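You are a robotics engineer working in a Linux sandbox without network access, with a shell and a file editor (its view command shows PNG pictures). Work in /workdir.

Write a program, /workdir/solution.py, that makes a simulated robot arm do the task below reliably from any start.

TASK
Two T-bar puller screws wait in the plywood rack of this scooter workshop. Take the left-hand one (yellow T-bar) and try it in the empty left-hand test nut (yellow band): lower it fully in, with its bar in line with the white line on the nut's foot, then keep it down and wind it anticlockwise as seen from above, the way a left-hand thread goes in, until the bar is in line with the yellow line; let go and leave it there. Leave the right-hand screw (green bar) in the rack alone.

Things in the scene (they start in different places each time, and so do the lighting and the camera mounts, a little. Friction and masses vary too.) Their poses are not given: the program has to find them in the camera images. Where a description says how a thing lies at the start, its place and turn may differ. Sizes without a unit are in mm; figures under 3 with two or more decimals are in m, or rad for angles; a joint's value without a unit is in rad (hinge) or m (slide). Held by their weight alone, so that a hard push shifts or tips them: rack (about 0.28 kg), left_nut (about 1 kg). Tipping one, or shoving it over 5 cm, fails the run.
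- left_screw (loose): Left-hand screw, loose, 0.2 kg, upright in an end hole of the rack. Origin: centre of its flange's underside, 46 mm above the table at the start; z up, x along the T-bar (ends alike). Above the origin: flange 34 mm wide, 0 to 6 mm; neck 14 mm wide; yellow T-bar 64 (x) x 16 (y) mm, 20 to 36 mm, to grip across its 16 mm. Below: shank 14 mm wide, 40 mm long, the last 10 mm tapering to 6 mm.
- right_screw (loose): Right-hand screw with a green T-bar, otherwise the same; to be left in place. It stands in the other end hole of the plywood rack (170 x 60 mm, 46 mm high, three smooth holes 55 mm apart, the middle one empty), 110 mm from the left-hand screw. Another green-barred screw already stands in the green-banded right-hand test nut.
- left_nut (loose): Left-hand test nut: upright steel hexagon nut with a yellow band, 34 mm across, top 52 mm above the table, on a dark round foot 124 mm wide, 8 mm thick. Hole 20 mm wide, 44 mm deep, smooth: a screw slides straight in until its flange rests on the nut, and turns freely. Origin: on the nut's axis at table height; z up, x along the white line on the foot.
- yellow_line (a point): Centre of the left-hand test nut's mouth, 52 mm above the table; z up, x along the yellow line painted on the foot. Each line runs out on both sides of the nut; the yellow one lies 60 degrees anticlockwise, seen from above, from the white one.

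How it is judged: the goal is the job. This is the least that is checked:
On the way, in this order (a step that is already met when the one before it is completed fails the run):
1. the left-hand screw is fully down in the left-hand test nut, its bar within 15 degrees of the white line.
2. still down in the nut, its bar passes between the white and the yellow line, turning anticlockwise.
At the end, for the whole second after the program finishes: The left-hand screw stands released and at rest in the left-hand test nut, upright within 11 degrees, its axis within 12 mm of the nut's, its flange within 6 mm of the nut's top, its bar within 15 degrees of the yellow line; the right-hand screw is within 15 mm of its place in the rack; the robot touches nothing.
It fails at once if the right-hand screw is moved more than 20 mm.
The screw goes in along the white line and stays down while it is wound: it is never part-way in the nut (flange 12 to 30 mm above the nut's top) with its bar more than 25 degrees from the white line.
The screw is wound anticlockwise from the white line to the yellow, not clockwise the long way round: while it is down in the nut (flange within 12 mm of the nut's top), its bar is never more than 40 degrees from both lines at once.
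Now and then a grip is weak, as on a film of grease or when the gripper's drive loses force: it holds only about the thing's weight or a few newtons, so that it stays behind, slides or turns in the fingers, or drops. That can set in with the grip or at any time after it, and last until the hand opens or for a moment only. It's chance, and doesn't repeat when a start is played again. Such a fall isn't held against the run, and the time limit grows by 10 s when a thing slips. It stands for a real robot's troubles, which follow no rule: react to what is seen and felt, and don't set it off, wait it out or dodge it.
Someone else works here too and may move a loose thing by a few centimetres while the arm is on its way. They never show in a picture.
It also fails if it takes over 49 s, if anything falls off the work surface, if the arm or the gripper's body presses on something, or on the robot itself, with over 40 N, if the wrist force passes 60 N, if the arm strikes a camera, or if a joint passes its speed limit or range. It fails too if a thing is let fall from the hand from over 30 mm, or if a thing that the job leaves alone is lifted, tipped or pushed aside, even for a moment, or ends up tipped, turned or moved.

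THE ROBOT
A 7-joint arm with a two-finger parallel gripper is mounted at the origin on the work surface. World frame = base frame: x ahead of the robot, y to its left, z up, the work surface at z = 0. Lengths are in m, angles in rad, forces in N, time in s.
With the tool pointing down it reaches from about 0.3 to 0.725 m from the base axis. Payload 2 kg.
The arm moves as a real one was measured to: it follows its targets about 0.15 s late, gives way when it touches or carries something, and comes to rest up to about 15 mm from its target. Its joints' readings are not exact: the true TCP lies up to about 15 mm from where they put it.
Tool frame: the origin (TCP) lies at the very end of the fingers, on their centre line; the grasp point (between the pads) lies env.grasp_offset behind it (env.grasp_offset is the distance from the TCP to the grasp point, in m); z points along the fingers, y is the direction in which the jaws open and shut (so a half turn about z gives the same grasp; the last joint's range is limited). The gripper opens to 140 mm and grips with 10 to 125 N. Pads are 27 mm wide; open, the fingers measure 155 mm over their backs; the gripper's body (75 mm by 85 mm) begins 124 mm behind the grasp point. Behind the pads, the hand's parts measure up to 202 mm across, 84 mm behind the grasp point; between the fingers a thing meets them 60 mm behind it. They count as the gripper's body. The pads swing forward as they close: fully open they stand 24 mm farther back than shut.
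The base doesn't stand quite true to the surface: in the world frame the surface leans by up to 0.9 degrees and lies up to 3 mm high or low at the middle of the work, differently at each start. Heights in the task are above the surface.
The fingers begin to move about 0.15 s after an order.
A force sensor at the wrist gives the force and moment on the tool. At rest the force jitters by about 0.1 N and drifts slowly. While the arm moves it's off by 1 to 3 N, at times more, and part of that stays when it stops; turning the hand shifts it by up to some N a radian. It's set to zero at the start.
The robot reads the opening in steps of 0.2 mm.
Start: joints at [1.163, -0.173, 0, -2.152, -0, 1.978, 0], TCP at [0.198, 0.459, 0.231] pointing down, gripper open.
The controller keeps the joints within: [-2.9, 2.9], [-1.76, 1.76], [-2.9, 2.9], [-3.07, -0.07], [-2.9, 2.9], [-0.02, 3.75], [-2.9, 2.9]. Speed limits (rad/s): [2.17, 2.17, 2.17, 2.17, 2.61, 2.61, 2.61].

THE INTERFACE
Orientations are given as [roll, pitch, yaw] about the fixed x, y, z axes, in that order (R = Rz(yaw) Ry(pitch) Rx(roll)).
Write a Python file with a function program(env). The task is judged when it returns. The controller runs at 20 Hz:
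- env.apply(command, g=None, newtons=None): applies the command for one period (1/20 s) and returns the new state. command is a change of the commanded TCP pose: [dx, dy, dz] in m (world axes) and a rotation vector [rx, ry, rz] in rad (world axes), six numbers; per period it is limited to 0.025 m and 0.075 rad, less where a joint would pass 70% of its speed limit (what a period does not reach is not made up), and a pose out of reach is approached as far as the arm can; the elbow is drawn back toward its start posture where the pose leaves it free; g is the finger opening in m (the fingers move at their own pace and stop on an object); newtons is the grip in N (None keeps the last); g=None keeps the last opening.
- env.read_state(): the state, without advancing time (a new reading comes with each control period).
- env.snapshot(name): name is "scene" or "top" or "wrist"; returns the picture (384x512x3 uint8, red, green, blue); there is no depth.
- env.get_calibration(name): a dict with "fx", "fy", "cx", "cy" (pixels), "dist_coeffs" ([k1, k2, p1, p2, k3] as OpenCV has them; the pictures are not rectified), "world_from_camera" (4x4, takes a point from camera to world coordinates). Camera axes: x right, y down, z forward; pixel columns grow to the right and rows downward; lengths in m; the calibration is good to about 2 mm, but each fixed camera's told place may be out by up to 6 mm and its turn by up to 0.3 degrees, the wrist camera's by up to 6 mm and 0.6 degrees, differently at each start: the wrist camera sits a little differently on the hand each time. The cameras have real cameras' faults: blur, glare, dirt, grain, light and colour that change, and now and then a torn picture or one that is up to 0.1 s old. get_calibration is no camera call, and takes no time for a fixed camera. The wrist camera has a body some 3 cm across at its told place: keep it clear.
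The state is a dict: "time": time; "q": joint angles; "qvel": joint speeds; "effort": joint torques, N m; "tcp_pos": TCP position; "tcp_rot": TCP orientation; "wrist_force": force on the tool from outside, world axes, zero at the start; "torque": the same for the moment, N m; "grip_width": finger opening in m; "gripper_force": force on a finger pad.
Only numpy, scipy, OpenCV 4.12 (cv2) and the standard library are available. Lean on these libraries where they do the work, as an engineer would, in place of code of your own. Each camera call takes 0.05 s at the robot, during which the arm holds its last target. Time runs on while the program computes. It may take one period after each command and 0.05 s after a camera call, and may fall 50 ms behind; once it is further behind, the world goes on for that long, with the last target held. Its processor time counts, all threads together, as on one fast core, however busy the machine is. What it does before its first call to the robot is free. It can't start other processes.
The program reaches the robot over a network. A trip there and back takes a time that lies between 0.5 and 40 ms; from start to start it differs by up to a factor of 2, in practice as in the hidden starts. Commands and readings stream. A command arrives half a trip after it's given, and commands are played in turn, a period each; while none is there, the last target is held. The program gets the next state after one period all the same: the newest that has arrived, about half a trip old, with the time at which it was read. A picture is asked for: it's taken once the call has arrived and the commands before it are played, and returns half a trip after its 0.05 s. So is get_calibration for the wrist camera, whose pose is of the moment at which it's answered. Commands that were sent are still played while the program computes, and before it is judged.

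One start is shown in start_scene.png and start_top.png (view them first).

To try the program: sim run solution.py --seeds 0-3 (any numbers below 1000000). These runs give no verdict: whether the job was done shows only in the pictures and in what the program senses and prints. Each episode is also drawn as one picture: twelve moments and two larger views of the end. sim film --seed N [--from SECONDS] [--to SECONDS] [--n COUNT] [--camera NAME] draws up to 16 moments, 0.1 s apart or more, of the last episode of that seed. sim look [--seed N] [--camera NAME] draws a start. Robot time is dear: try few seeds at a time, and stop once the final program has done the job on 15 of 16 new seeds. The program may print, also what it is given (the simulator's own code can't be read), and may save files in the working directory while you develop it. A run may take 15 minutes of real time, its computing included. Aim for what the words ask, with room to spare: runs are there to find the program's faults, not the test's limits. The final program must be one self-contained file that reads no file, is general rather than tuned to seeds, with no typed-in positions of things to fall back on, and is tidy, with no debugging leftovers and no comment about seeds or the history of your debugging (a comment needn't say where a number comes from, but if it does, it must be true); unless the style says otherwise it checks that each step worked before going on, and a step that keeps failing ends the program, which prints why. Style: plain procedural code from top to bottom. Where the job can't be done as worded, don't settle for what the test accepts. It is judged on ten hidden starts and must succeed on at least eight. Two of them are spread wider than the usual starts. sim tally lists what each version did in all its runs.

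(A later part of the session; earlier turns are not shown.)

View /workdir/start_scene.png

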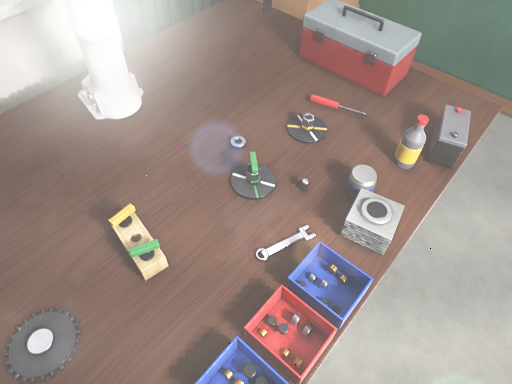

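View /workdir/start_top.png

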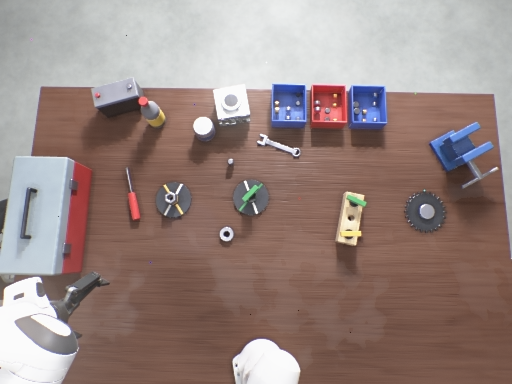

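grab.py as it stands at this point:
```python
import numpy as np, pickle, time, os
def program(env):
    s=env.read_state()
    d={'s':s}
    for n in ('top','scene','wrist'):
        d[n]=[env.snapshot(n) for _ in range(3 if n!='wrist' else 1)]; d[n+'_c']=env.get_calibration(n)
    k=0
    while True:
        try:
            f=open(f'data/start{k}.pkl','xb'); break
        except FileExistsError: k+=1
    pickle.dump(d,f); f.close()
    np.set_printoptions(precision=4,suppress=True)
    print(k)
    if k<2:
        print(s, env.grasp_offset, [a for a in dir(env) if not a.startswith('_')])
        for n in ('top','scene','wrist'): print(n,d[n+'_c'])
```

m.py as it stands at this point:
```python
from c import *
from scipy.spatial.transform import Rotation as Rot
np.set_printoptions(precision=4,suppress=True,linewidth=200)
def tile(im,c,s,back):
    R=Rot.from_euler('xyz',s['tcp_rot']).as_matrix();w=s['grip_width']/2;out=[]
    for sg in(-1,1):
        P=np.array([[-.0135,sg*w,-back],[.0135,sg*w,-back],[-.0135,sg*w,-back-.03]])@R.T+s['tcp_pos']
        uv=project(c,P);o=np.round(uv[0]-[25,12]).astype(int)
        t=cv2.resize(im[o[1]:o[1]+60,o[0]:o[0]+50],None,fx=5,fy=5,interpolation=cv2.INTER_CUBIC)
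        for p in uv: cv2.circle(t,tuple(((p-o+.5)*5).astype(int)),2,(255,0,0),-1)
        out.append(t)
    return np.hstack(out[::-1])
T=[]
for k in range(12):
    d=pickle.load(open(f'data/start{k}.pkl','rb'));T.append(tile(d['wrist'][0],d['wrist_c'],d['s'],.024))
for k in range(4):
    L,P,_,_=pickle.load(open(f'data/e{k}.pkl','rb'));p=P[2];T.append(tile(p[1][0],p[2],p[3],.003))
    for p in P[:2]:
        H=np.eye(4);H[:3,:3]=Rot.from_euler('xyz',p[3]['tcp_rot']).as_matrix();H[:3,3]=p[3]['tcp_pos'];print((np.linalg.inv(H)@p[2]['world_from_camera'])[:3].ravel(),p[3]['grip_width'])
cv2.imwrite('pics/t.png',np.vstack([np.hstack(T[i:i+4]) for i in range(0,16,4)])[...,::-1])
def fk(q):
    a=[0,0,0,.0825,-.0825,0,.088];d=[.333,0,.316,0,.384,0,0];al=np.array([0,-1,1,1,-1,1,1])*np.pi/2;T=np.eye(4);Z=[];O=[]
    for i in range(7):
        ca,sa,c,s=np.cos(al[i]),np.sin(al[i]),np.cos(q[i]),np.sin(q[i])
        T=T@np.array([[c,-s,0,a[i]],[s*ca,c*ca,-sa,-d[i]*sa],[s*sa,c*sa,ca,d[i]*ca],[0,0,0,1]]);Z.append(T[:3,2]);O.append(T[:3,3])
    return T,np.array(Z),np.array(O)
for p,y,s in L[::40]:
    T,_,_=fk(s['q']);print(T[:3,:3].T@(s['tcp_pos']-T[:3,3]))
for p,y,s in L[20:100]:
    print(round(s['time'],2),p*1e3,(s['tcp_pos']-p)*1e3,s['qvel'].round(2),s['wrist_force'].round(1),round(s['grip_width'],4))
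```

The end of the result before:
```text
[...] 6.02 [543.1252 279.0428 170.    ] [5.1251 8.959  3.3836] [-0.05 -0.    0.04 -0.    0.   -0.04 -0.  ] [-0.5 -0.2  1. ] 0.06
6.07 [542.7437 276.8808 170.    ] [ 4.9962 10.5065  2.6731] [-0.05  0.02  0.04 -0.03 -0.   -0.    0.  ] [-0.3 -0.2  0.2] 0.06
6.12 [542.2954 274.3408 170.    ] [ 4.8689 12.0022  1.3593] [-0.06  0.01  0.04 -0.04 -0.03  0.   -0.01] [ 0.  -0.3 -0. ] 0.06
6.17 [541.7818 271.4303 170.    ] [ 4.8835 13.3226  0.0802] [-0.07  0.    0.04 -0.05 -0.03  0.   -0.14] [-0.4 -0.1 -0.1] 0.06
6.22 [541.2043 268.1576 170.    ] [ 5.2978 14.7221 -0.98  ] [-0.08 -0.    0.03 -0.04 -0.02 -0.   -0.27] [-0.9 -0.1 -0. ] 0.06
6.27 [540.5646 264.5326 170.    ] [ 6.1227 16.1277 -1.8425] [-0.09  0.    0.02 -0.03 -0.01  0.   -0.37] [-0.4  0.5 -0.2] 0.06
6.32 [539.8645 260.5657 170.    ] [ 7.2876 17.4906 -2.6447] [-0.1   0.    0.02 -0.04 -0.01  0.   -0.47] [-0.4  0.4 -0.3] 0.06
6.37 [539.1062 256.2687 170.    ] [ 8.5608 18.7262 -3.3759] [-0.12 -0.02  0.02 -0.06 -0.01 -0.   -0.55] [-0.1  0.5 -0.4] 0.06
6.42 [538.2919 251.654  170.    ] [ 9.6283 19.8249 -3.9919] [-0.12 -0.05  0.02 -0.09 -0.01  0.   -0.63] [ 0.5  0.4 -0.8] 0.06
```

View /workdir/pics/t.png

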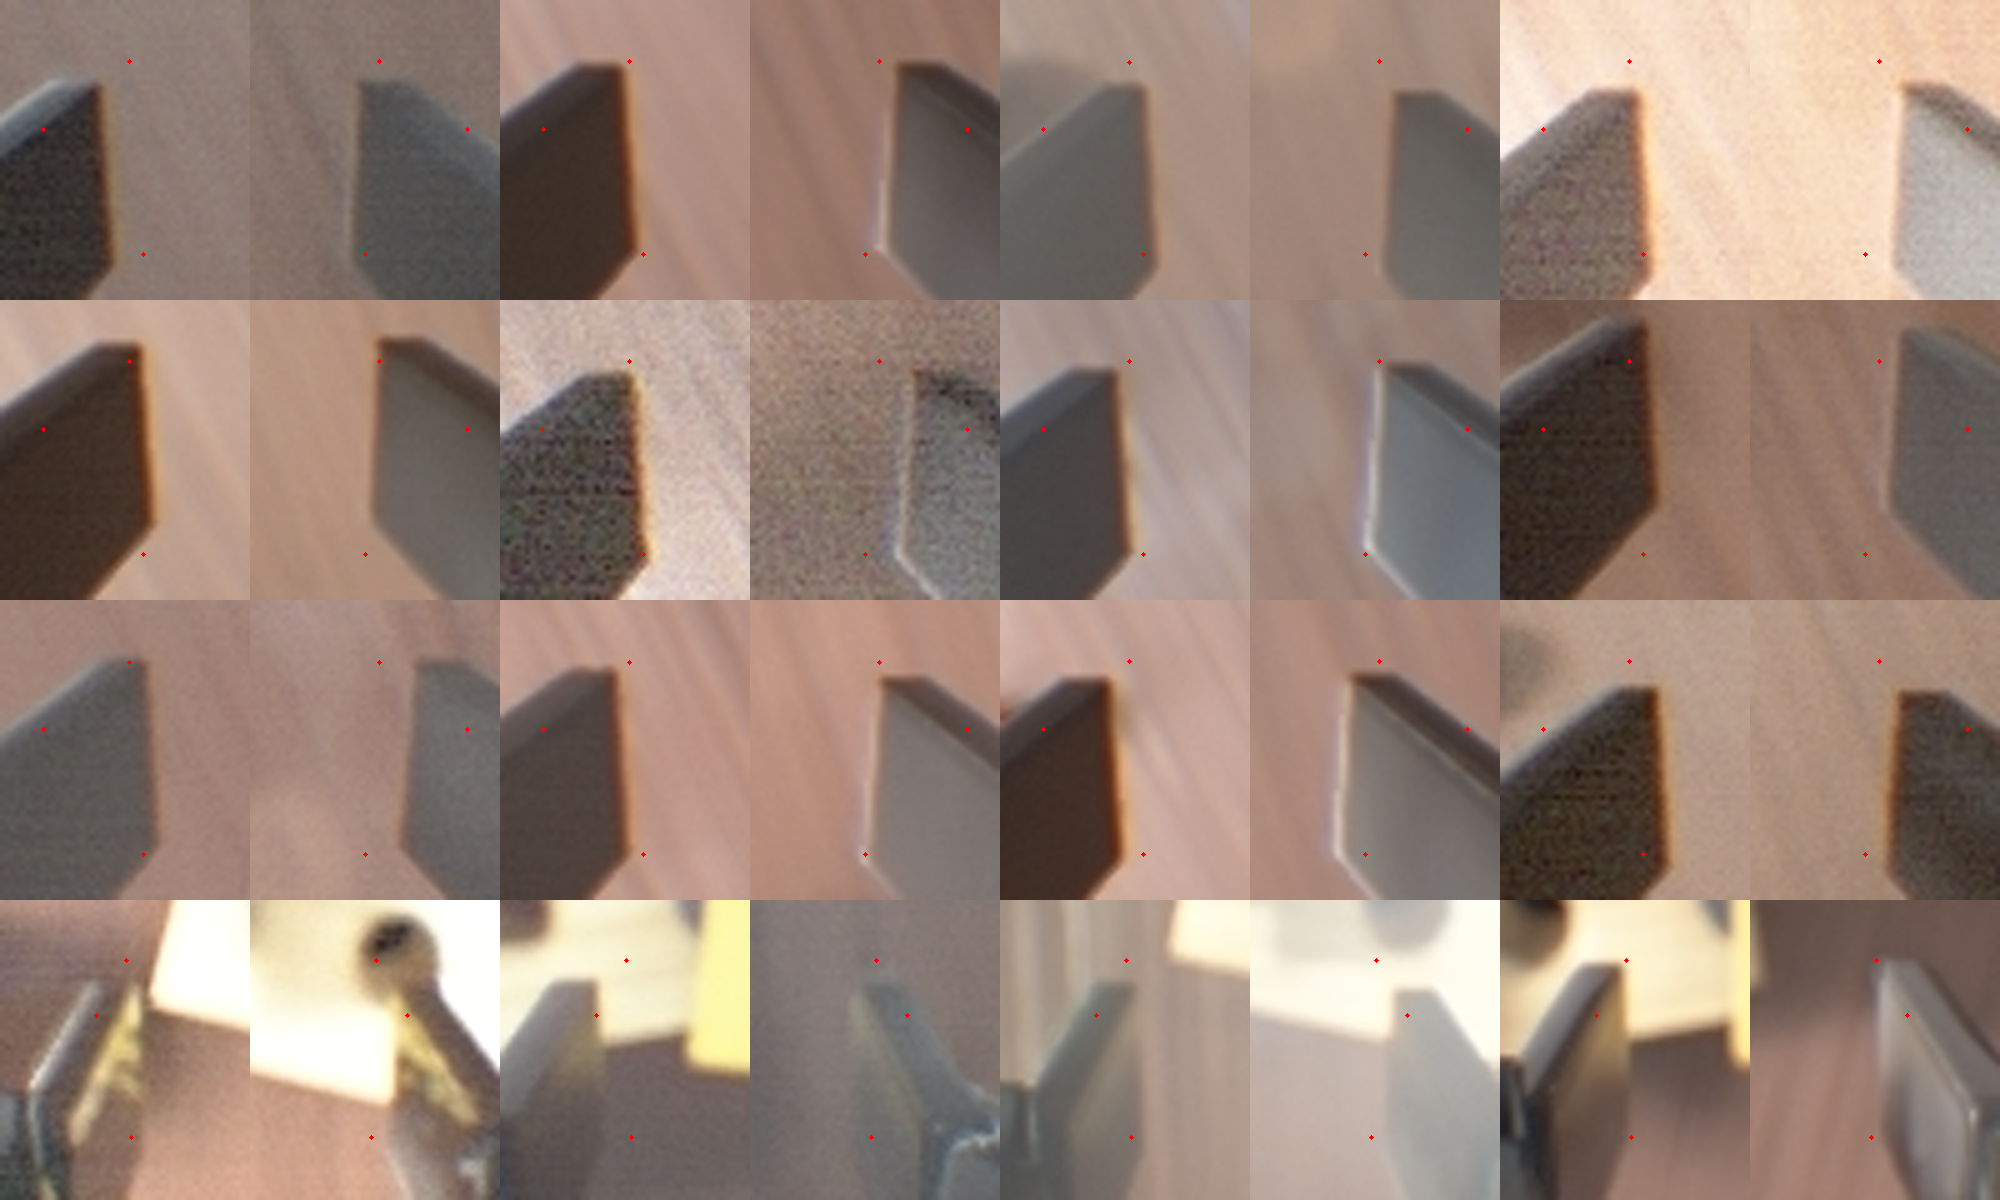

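```bash
cd /workdir; cat > vis.py <<'E'
"""Take the yellow T-bar screw from the rack, seat it in the yellow test nut along the
white line, wind it anticlockwise to the yellow line and let go.

The two fixed cameras give rough places. The wrist camera, trued up on the fingertips,
gives exact poses relative to the hand. The wrist force tells when the screw is seated.
"""
import cv2
import numpy as np
from scipy.optimize import least_squares
from scipy.spatial.transform import Rotation

# Parts, in m. Heights on a screw are measured from its flange's underside.
BAR_HALF_LENGTH, BAR_HALF_WIDTH, BAR_BOTTOM, BAR_TOP = 0.032, 0.008, 0.020, 0.036
FLANGE_RADIUS, SHANK_LENGTH = 0.017, 0.040
RACK_HALF_LENGTH, RACK_HALF_WIDTH, RACK_TOP, HOLE_PITCH = 0.085, 0.030, 0.046, 0.055
FOOT_RADIUS, FOOT_TOP, LINE_HALF_WIDTH = 0.062, 0.008, 0.004
NUT_RADIUS, NUT_TOP, HOLE_RADIUS = 0.017, 0.052, 0.010
WIND_ANGLE = np.radians(60)

# Hand, in m.
PAD_HALF_WIDTH, PAD_THICKNESS, OPEN_PAD_SETBACK = 0.0135, 0.007, 0.024

# Rough colours for the templates, and RGB weights that are larger inside an edge than outside.
TABLE, DARK, STEEL, WHITE = (135, 100, 88), (80, 82, 86), (140, 135, 120), (225, 225, 225)
YELLOW, GREEN, PLYWOOD = (225, 195, 80), (80, 190, 105), (235, 210, 155)
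BRIGHTER, DARKER = (0.3, 0.4, 0.1), (-0.3, -0.4, -0.1)
YELLOWER, GREENER, GREYER = (0.2, 0.8, -1.25), (-1.0, 1.0, 0.0), (-1.3, 0.5, 0.5)
OPPONENT = np.array([[0.2, 0.2, 0.2], [1, -1, 0], [0.5, 0.5, -1]], np.float32)
CELL = 0.004  # grid of the plan views


# ---------------------------------------------------------------- geometry

def heading(angle):
    return np.array([np.cos(angle), np.sin(angle), 0.0])


def line_error(angle):
    """The smallest turn that is the same as `angle` for a line whose ends are alike."""
    return (angle + np.pi / 2) % np.pi - np.pi / 2


def place(points, pose):
    """Points of a thing in the world; pose is x, y, z, yaw."""
    c, s = np.cos(pose[3]), np.sin(pose[3])
    return points @ np.array([[c, s, 0], [-s, c, 0], [0, 0, 1]]) + pose[:3]


def tool_frame(state):
    frame = np.eye(4)
    frame[:3, :3] = Rotation.from_euler("xyz", state["tcp_rot"]).as_matrix()
    frame[:3, 3] = state["tcp_pos"]
    return frame


def to_local(frame, points):
    return (points - frame[:3, 3]) @ frame[:3, :3]


def to_world(frame, points):
    return points @ frame[:3, :3].T + frame[:3, 3]


def camera_matrix(view):
    return np.array([[view["fx"], 0, view["cx"]], [0, view["fy"], view["cy"]], [0, 0, 1]])


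def project(view, points):
    """Pixels of world points. A view is a calibration with its "image"."""
    local = to_local(view["world_from_camera"], points).reshape(-1, 1, 3)
    pixels, _ = cv2.projectPoints(local, np.zeros(3), np.zeros(3), camera_matrix(view), view["dist_coeffs"])
    return pixels.reshape(points.shape[:-1] + (2,))


# ---------------------------------------------------------------- rough search by templates

def plan_views(views, area, z):
    """The pictures redrawn on the level plane at height z, over area = (x0, y0, x1, y1)."""
    size = round((area[2] - area[0]) / CELL), round((area[3] - area[1]) / CELL)
    world_from_cell = np.array([[CELL, 0, area[0]], [0, CELL, area[1]], [0, 0, z], [0, 0, 1]])
    plans = []
    for view in views:
        camera_from_cell = (np.linalg.inv(view["world_from_camera"]) @ world_from_cell)[:3]
        maps = cv2.initUndistortRectifyMap(camera_matrix(view), view["dist_coeffs"],
                                           np.linalg.inv(camera_from_cell), np.eye(3), size, cv2.CV_32FC1)
        cell_pixels = CELL * view["fx"] / view["world_from_camera"][2, 3]
        image = cv2.GaussianBlur(view["image"], (0, 0), 0.3 + 0.3 * cell_pixels)
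        plans.append(cv2.remap(image, *maps, cv2.INTER_LINEAR, borderMode=cv2.BORDER_REPLICATE) @ OPPONENT.T)
    return plans


def match(plans, paint, radius, angles):
    """Correlation [angle, row, column] of the plans with the pattern paint(x, y), mean over the plans."""
    half = round(radius / CELL)
    x, y = np.meshgrid(*[np.arange(-2 * half, 2 * half + 1) * CELL / 2] * 2)
    scores = []
    for angle in angles:
        c, s = np.cos(angle), np.sin(angle)
        pattern = paint(c * x + s * y, c * y - s * x).astype(np.float32)
        pattern = cv2.GaussianBlur(pattern, (0, 0), 1.3)[::2, ::2] @ OPPONENT.T
        each = [cv2.matchTemplate(plan, pattern, cv2.TM_CCOEFF_NORMED) for plan in plans]
        scores.append(np.pad(np.mean(each, axis=0), half))
    return np.array(scores)


def paint_nut(x, y, colour=YELLOW, turn=WIND_ANGLE):
    radius = np.hypot(x, y)
    foot = radius < FOOT_RADIUS
    pattern = np.full(x.shape + (3,), TABLE)
    pattern[foot] = DARK
    pattern[foot & (abs(y) < LINE_HALF_WIDTH)] = WHITE
    pattern[foot & (abs(y * np.cos(turn) - x * np.sin(turn)) < LINE_HALF_WIDTH)] = colour
    pattern[radius < NUT_RADIUS] = STEEL
    return pattern


def paint_rack(x, y):
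    pattern = np.full(x.shape + (3,), TABLE)
    pattern[(abs(x) < RACK_HALF_LENGTH) & (abs(y) < RACK_HALF_WIDTH)] = PLYWOOD
    pattern[np.hypot(abs(x) - HOLE_PITCH, y) < FLANGE_RADIUS] = np.mean([DARK, YELLOW, GREEN], axis=0)
    pattern[np.hypot(x, y) < HOLE_RADIUS] = TABLE
    return pattern


def paint_bar(x, y, colour=YELLOW):
    pattern = np.full(x.shape + (3,), np.mean([TABLE, DARK, PLYWOOD], axis=0))
    pattern[(abs(x) <= BAR_HALF_LENGTH) & (abs(y) <= BAR_HALF_WIDTH)] = colour
    return pattern


def area_around(point, radius):
    return point[0] - radius, point[1] - radius, point[0] + radius, point[1] + radius


def best_pose(scores, area, z, angles):
    k, row, column = np.unravel_index(scores.argmax(), scores.shape)
    return np.array([area[0] + column * CELL, area[1] + row * CELL, z, angles[k]]), scores.max()


def match_bars(views, area, z, colour):
    """Scores for the bar of an upright screw whose flange is at height z, and their angles."""
    angles = np.radians(np.arange(0, 180, 15))
    plans = plan_views(views, area, z + (BAR_BOTTOM + BAR_TOP) / 2)
    return match(plans, lambda x, y: paint_bar(x, y, colour), 0.04, angles), angles


def search_bar(views, area, z):
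    scores, angles = match_bars(views, area, z, YELLOW)
    return best_pose(scores, area, z, angles)


def search_nut(views, area, z, green=0.0):
    """Pose and score of the left-hand nut. A green bar over a place (map `green`) counts against it."""
    angles = np.radians(np.arange(0, 180, 10))
    scores = match(plan_views(views, area, z + FOOT_TOP), paint_nut, 0.072, angles)
    return best_pose(scores - np.maximum(green - 0.4, 0), area, z, angles)


def search_green(views, area):
    scores, _ = match_bars(views, area, RACK_TOP, GREEN)
    return cv2.dilate(scores.max(axis=0), np.ones((3, 3)))


def search_rack(views, area, green):
    """Pose and score of the rack; its x axis points to the green screw."""
    angles = np.radians(np.arange(0, 360, 10))
    body = match(plan_views(views, area, RACK_TOP), paint_rack, 0.096, angles[:18])
    scores = []
    for k, angle in enumerate(angles):
        shift = np.round(heading(angle)[:2] * HOLE_PITCH / CELL).astype(int)
        scores.append((body[k % 18] + np.roll(green, -shift, axis=(1, 0))) / 2)
    return best_pose(np.array(scores), area, 0.0, angles)


# ---------------------------------------------------------------- exact poses by edges

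def edge(start, end, count):
    """A straight edge as short pieces [count, 2, 3]. Seen from above, its inside is on the left."""
    points = np.linspace(start, end, count + 1)
    return np.stack([points[:-1], points[1:]], axis=1)


def ring(radius, z, count):
    angles = np.linspace(0, 2 * np.pi, count + 1) + np.pi / count
    points = np.array([heading(a) for a in angles]) * radius / np.cos(np.pi / count) + [0, 0, z]
    return np.stack([points[:-1], points[1:]], axis=1)


def box_outline(view, pose, half_length, half_width, bottom, top):
    """Outline of a box in its own frame: a side's lower edge if the camera sees that side, else its upper."""
    eye = place(view["world_from_camera"][:3, 3] - pose[:3], [0, 0, 0, -pose[3]])
    sides = []
    for k, (out, along) in enumerate([(half_length, half_width), (half_width, half_length)] * 2):
        z = bottom if eye @ heading(k * np.pi / 2) > out else top
        side = edge([out, 0.002 - along, z], [out, along - 0.002, z], 14 if k % 2 else 8)
        sides.append(place(side, [0, 0, 0, k * np.pi / 2]))
    return np.concatenate(sides)


def bar_outline(view, pose):
    return box_outline(view, pose, BAR_HALF_LENGTH, BAR_HALF_WIDTH, BAR_BOTTOM, BAR_TOP)


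def behind_hand(view, points):
    """Which points the fingers, or a screw between them, hide from the wrist camera."""
    eye = to_local(view["tool"], view["world_from_camera"][:3, 3])
    rays = to_local(view["tool"], points) - eye
    x, y, _ = (eye - rays * eye[2] / rays[:, 2:]).T
    outward = abs(y) - view["opening"] / 2
    hidden = (outward > -0.003) & (x > -0.018 + 0.4 * np.maximum(outward - 0.014, 0))
    if view["opening"] < 3 * BAR_HALF_WIDTH:
        hidden |= (outward < 0.005) & (x > -BAR_HALF_LENGTH - 0.004)
    return hidden


def fit_edges(view, model, guess, spread, reaches=(7, 3, 2), mask_hand=True):
    """Fit model(parameters) -> [(edge pieces, RGB weights)] to the picture.

    `spread` is how far each parameter may be from the guess; each round looks `reaches`
    pixels to both sides of the edges. Returns the parameters and, for each group of
    edges, the share of its visible pieces that were found where the model puts them.
    """
    image = cv2.GaussianBlur(view["image"], (0, 0), 1.0)
    guess, spread = np.array(guess, float), np.array(spread)
    groups = model(guess)
    group = np.concatenate([np.full(len(pieces), k) for k, (pieces, _) in enumerate(groups)])
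    colours = np.array([colour for _, colour in groups])[group]

    def pieces_at(change):
        return np.concatenate([pieces for pieces, _ in model(guess + change * spread)])

    def distances(change):
        return np.sum((project(view, pieces_at(change).mean(axis=1)) - found) * inward, axis=1)

    change = np.zeros(len(guess))
    for reach in reaches:
        pieces = pieces_at(change)
        ends = project(view, pieces)
        middle, along = ends.mean(axis=1), ends[:, 1] - ends[:, 0]
        inward = along[:, ::-1] * [1, -1] / np.linalg.norm(along, axis=1, keepdims=True)
        offsets = np.arange(-reach - 1, reach + 1.1, 0.25)
        probes = (middle[:, None] + offsets[:, None] * inward[:, None]).astype(np.float32)
        profile = np.sum(cv2.remap(image, probes, None, cv2.INTER_CUBIC) * colours[:, None], axis=2)
        rise = profile[:, 8:] - profile[:, :-8]
        found = middle + offsets[4 + rise.argmax(axis=1), None] * inward
        visible = np.all((middle > reach + 2) & (middle < np.array(image.shape[1::-1]) - reach - 3), axis=1)
        if mask_hand:
            visible &= ~behind_hand(view, pieces.mean(axis=1))
        weight = visible * np.clip(rise.max(axis=1) / 10, 0, 1)
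        change = least_squares(lambda c: np.r_[weight * distances(c), 0.5 * c], change,
                               loss="soft_l1" if reach > 3 else "cauchy", f_scale=0.6, max_nfev=12).x
        agrees = (abs(distances(change)) < 1.2) & (weight > 0.25)
    shares = np.bincount(group, agrees) / np.maximum(np.bincount(group, visible), 4)
    return guess + change * spread, shares


def fit_fingertips(view):
    """Where the fully open pads appear to be, as a pose in the tool frame."""
    y, z = view["opening"] / 2, -OPEN_PAD_SETBACK
    x, back = PAD_HALF_WIDTH, y + PAD_THICKNESS
    pad = np.concatenate([edge([x - 0.002, y, z], [0.002 - x, y, z], 16),
                          edge([x, y, z - 0.016], [x, y, z - 0.002], 8),
                          edge([-x, y + 0.001, z], [-x, back - 0.002, z], 6),
                          edge([-x, back, z - 0.003], [-x, back, z - 0.030], 10)])
    pads = np.concatenate([pad, pad[:, ::-1] * [1, -1, 1]])
    pose, shares = fit_edges(view, lambda p: [(to_world(view["tool"], place(pads, p)), GREYER)],
                             np.zeros(4), [0.005, 0.005, 0.005, 0.01], (14, 6, 3, 2), mask_hand=False)
    return pose, shares[0]


def nut_edges():
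    stripe = np.concatenate([edge([0.028, -LINE_HALF_WIDTH, FOOT_TOP], [0.056, -LINE_HALF_WIDTH, FOOT_TOP], 8),
                             edge([0.056, LINE_HALF_WIDTH, FOOT_TOP], [0.028, LINE_HALF_WIDTH, FOOT_TOP], 8)])
    lines = np.concatenate([place(stripe, [0, 0, 0, a]) for a in (0, WIND_ANGLE, np.pi, np.pi + WIND_ANGLE)])
    return [(ring(FOOT_RADIUS, FOOT_TOP, 72), GREYER), (lines, BRIGHTER), (ring(HOLE_RADIUS, NUT_TOP, 18), DARKER)]


def fit_nut(view, guess):
    edges = nut_edges()
    pose, shares = fit_edges(view, lambda p: [(place(pieces, p), colour) for pieces, colour in edges],
                             guess, [0.01, 0.01, 0.01, 0.2])
    return pose, shares


def fit_rack(view, guess):
    outline = box_outline(view, guess, RACK_HALF_LENGTH, RACK_HALF_WIDTH, RACK_TOP, RACK_TOP)
    pose, shares = fit_edges(view, lambda p: [(place(outline, p), BRIGHTER)], guess,
                             [0.01, 0.01, 0.015, 0.2], (10, 5, 3, 2))
    return pose, shares[0]


def fit_bar(view, guess, height_spread=0.0003):
    outline = bar_outline(view, guess)
    pose, shares = fit_edges(view, lambda p: [(place(outline, p), YELLOWER)], guess,
                             [0.01, 0.01, height_spread, 0.3], (7, 5, 3, 2))
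    return pose, shares[0]
E
cat > t1.py <<'E'
from vis import *
import pickle,time
cv2.setNumThreads(1)
np.set_printoptions(precision=4,suppress=True,linewidth=200)
A=(.16,-.62,.86,.62)
for k in range(12):
    d=pickle.load(open(f'data/start{k}.pkl','rb'))
    V=[dict(d[n+'_c'],image=np.median(d[n],0).astype(np.float32)) for n in('top','scene')]
    t=time.time();g=search_green(V,A);n=search_nut(V,A,0,g);r=search_rack(V,A,g);t1=time.time()
    f=fit_fingertips(dict(d['wrist_c'],image=d['wrist'][0].astype(np.float32),tool=tool_frame(d['s']),opening=.14))
    print(k,*n,*r,f[0]*1e3,f[1],round(t1-t,2),round(time.time()-t1,2))
for k in range(4):
    L,P,N,R=pickle.load(open(f'data/e{k}.pkl','rb'))
    for tag,ims,c,s in P:
      for im in ims:
        v=dict(c,image=im.astype(np.float32),tool=tool_frame(s),opening=s['grip_width']);t=time.time()
        if tag[0]=='n':
            p,sc=search_nut([v],area_around(N,.14),0);print(k,tag,sc,*fit_nut(v,p),round(time.time()-t,2))
        else:
            a=area_around(R,.2);p,sc=search_rack([v],a,search_green([v],a));r=fit_rack(v,p);b,sb=search_bar([v],area_around(R,.08),r[0][2]+RACK_TOP)
            print(k,tag,sc,*r,sb,*fit_bar(v,b),fit_bar(v,b,.02)[0][2].round(4),round(time.time()-t,2))
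E
python3 t1.py
```

```text
0 [0.628  0.224  0.     2.9671] 0.5984755 [0.612  0.016  0.     0.1745] 0.55686533 [ 1.7257  3.2344 -5.0039 -5.4446] 0.6 0.61 0.03
1 [0.544  0.284  0.     2.7925] 0.77236044 [0.548  0.032  0.     0.3491] 0.64385146 [-1.1279 -0.7054 -6.7174 -1.8977] 0.7875 0.58 0.02
2 [ 0.48  -0.088  0.     2.618] 0.74536264 [ 0.58   -0.284   0.      2.9671] 0.5825819 [ 3.1348 -1.9483 -2.581   8.1797] 0.6875 0.59 0.02
3 [ 0.524  -0.008   0.      0.3491] 0.64628786 [0.564  0.22   0.     2.7925] 0.52667165 [ 2.4919 -2.06   -5.9814 -5.7844] 0.7875 0.58 0.02
4 [0.476  0.104  0.     2.7925] 0.72786856 [ 0.608  -0.172   0.      2.7925] 0.55020547 [-2.3049 -0.6756  0.4824 -4.9905] 0.8 0.59 0.02
5 [ 0.612  -0.264   0.      2.9671] 0.7624458 [0.448  0.316  0.     0.3491] 0.56119794 [-0.4397 -2.6059 -8.945   0.2511] 0.8 0.57 0.02
6 [ 0.58   -0.084   0.      0.3491] 0.7568269 [0.564 0.328 0.    0.   ] 0.59472483 [-0.6462  0.4812 -5.9248 -5.3121] 0.75 0.58 0.02
7 [ 0.516 -0.16   0.     2.618] 0.7647701 [0.492  0.328  0.     2.9671] 0.49730498 [-5.2333 -2.2486 -1.975   5.3281] 0.7875 0.6 0.03
8 [ 0.62   -0.024   0.      0.5236] 0.69364834 [0.568  0.136  0.     3.4907] 0.41948977 [-1.3425 -3.3621 -4.9828  1.0522] 0.6875 0.61 0.02
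9 [0.484  0.236  0.     2.9671] 0.6756258 [ 0.592  -0.108   0.      3.3161] 0.5342347 [ 0.6192  0.8037 -5.211   8.113 ] 0.8 0.59 0.02
10 [ 0.46   -0.068   0.      0.3491] 0.7566329 [0.524  0.268  0.     2.7925] 0.60265934 [ 1.946   3.1145 -1.6302 -5.9591] 0.7375 0.59 0.02
11 [0.564 0.336 0.    2.618] 0.5964136 [ 0.408  -0.312   0.      5.5851] 0.46220574 [ 3.7628 -3.0987 -1.7173  4.0534] 0.7875 0.58 0.02
0 nut 0.515384316444397 [ 0.5322 -0.0097  0.0252  0.2958] [0.5577 0.3651 0.2778] 0.05
0 nut 0.5167422890663147 [ 0.5319 -0.0097  0.0252  0.2988] [0.5577 0.3651 0.2778] 0.05
0 nut2 0.43296945095062256 [ 0.5294 -0.0085  0.0129  0.3834] [0.8649 0.2    0.    ] 0.05
0 nut2 0.4316447973251343 [ 0.5294 -0.0085  0.013   0.3823] [0.8108 0.2    0.    ] 0.05
0 bar 0.42977327 [0.5669 0.2152 0.0239 2.8742] 0.696969696969697 0.15360656 [0.5794 0.2052 0.0699 2.3429] 0.34782608695652173 0.1242 0.12
0 bar 0.43109384 [0.5669 0.2152 0.024  2.8739] 0.696969696969697 0.15302736 [0.5794 0.2034 0.07   2.4125] 0.5 0.1093 0.12
0 bar2 0.29965705 [ 0.5459  0.2219 -0.0072  2.8669] 0.5 0.19205324 [0.652  0.236  0.0388 1.8326] 0.0 0.0388 0.11
0 bar2 0.30187732 [ 0.5458  0.2221 -0.0073  2.8711] 0.43333333333333335 0.1888032 [0.6548 0.2385 0.0387 2.1376] 0.0 0.0409 0.11
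1 nut 0.6322923898696899 [ 0.6369  0.2235 -0.0021  3.0473] [0.7903 0.5781 0.9444] 0.05
1 nut 0.6230785846710205 [ 0.637   0.2228 -0.0016  3.0335] [0.6102 0.6406 0.9444] 0.04
1 nut2 0.5254361033439636 [0.6298 0.229  0.0231 3.1573] [0.6667 0.6333 0.    ] 0.05
1 nut2 0.5253235697746277 [0.6299 0.2287 0.0246 3.1504] [0.641  0.6333 0.    ] 0.05
1 bar 0.6524248 [0.6222 0.0121 0.0111 0.1322] 0.8285714285714286 0.5342535 [0.5667 0.0098 0.0571 1.427 ] 0.8863636363636364 0.0564 0.11
1 bar 0.6524401 [0.6222 0.0123 0.011  0.1315] 0.8285714285714286 0.5349931 [0.5668 0.0099 0.057  1.4256] 0.9090909090909091 0.0559 0.11
1 bar2 0.60667264 [0.6216 0.0118 0.011  0.1314] 0.7878787878787878 0.5375961 [0.5661 0.0092 0.0569 1.4199] 0.9318181818181818 0.0549 0.11
1 bar2 0.6067954 [0.6216 0.0118 0.0113 0.1333] 0.7878787878787878 0.53830767 [0.5661 0.0092 0.0571 1.4205] 0.9545454545454546 0.0547 0.11
2 nut 0.7166712880134583 [ 0.5079 -0.0981  0.007   2.6187] [0.6122 0.75   0.9444] 0.04
2 nut 0.7160638570785522 [ 0.5079 -0.0982  0.007   2.6187] [0.5918 0.7321 1.    ] 0.04
2 nut2 0.630241870880127 [ 0.5    -0.0974  0.0036  2.7249] [0.7576 0.5    0.    ] 0.04
2 nut2 0.6326639652252197 [ 0.4999 -0.0973  0.0049  2.7213] [0.8125 0.5    0.    ] 0.05
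2 bar 0.5932312 [ 0.5853 -0.2881  0.0055  2.9046] 0.8 0.519111 [ 0.6374 -0.2993  0.0514  1.7012] 0.8409090909090909 0.0457 0.11
2 bar 0.5928184 [ 0.5853 -0.2883  0.0052  2.9045] 0.8 0.51928735 [ 0.6374 -0.2992  0.0511  1.7016] 0.7954545454545454 0.045 0.11
2 bar2 0.5564324 [ 0.5852 -0.288   0.0052  2.9061] 0.7666666666666667 0.57351243 [ 0.6372 -0.2975  0.0462  1.6891] 0.7272727272727273 0.0462 0.11
2 bar2 0.5565402 [ 0.5852 -0.288   0.0048  2.9035] 0.8 0.57598275 [ 0.6372 -0.2977  0.0467  1.6905] 0.7045454545454546 0.0458 0.11
3 nut 0.7493247389793396 [0.5329 0.3129 0.014  2.7441] [0.5385 0.6406 0.6667] 0.04
3 nut 0.7534382343292236 [0.5333 0.3125 0.0128 2.7454] [0.5231 0.6406 0.7222] 0.04
3 nut2 0.6622533202171326 [0.5306 0.3127 0.0233 2.7437] [0.5532 0.7083 0.4444] 0.05
3 nut2 0.655742883682251 [0.5315 0.3127 0.0171 2.7423] [0.2128 0.6667 0.7778] 0.05
3 bar 0.6325748 [0.5548 0.0319 0.0129 0.4072] 0.8285714285714286 0.47010347 [0.5005 0.0141 0.0587 1.8109] 0.8636363636363636 0.0538 0.11
3 bar 0.63258106 [0.5548 0.0319 0.0129 0.4066] 0.8 0.47067833 [0.5005 0.0141 0.0587 1.8135] 0.8636363636363636 0.0539 0.11
3 bar2 0.554694 [0.5543 0.0315 0.0122 0.4082] 0.84375 0.50065714 [0.4999 0.0145 0.0581 1.8026] 0.75 0.0508 0.11
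3 bar2 0.5547025 [0.5544 0.0314 0.0121 0.4083] 0.84375 0.50127786 [0.4998 0.0147 0.058  1.8039] 0.7727272727272727 0.0509 0.11
```

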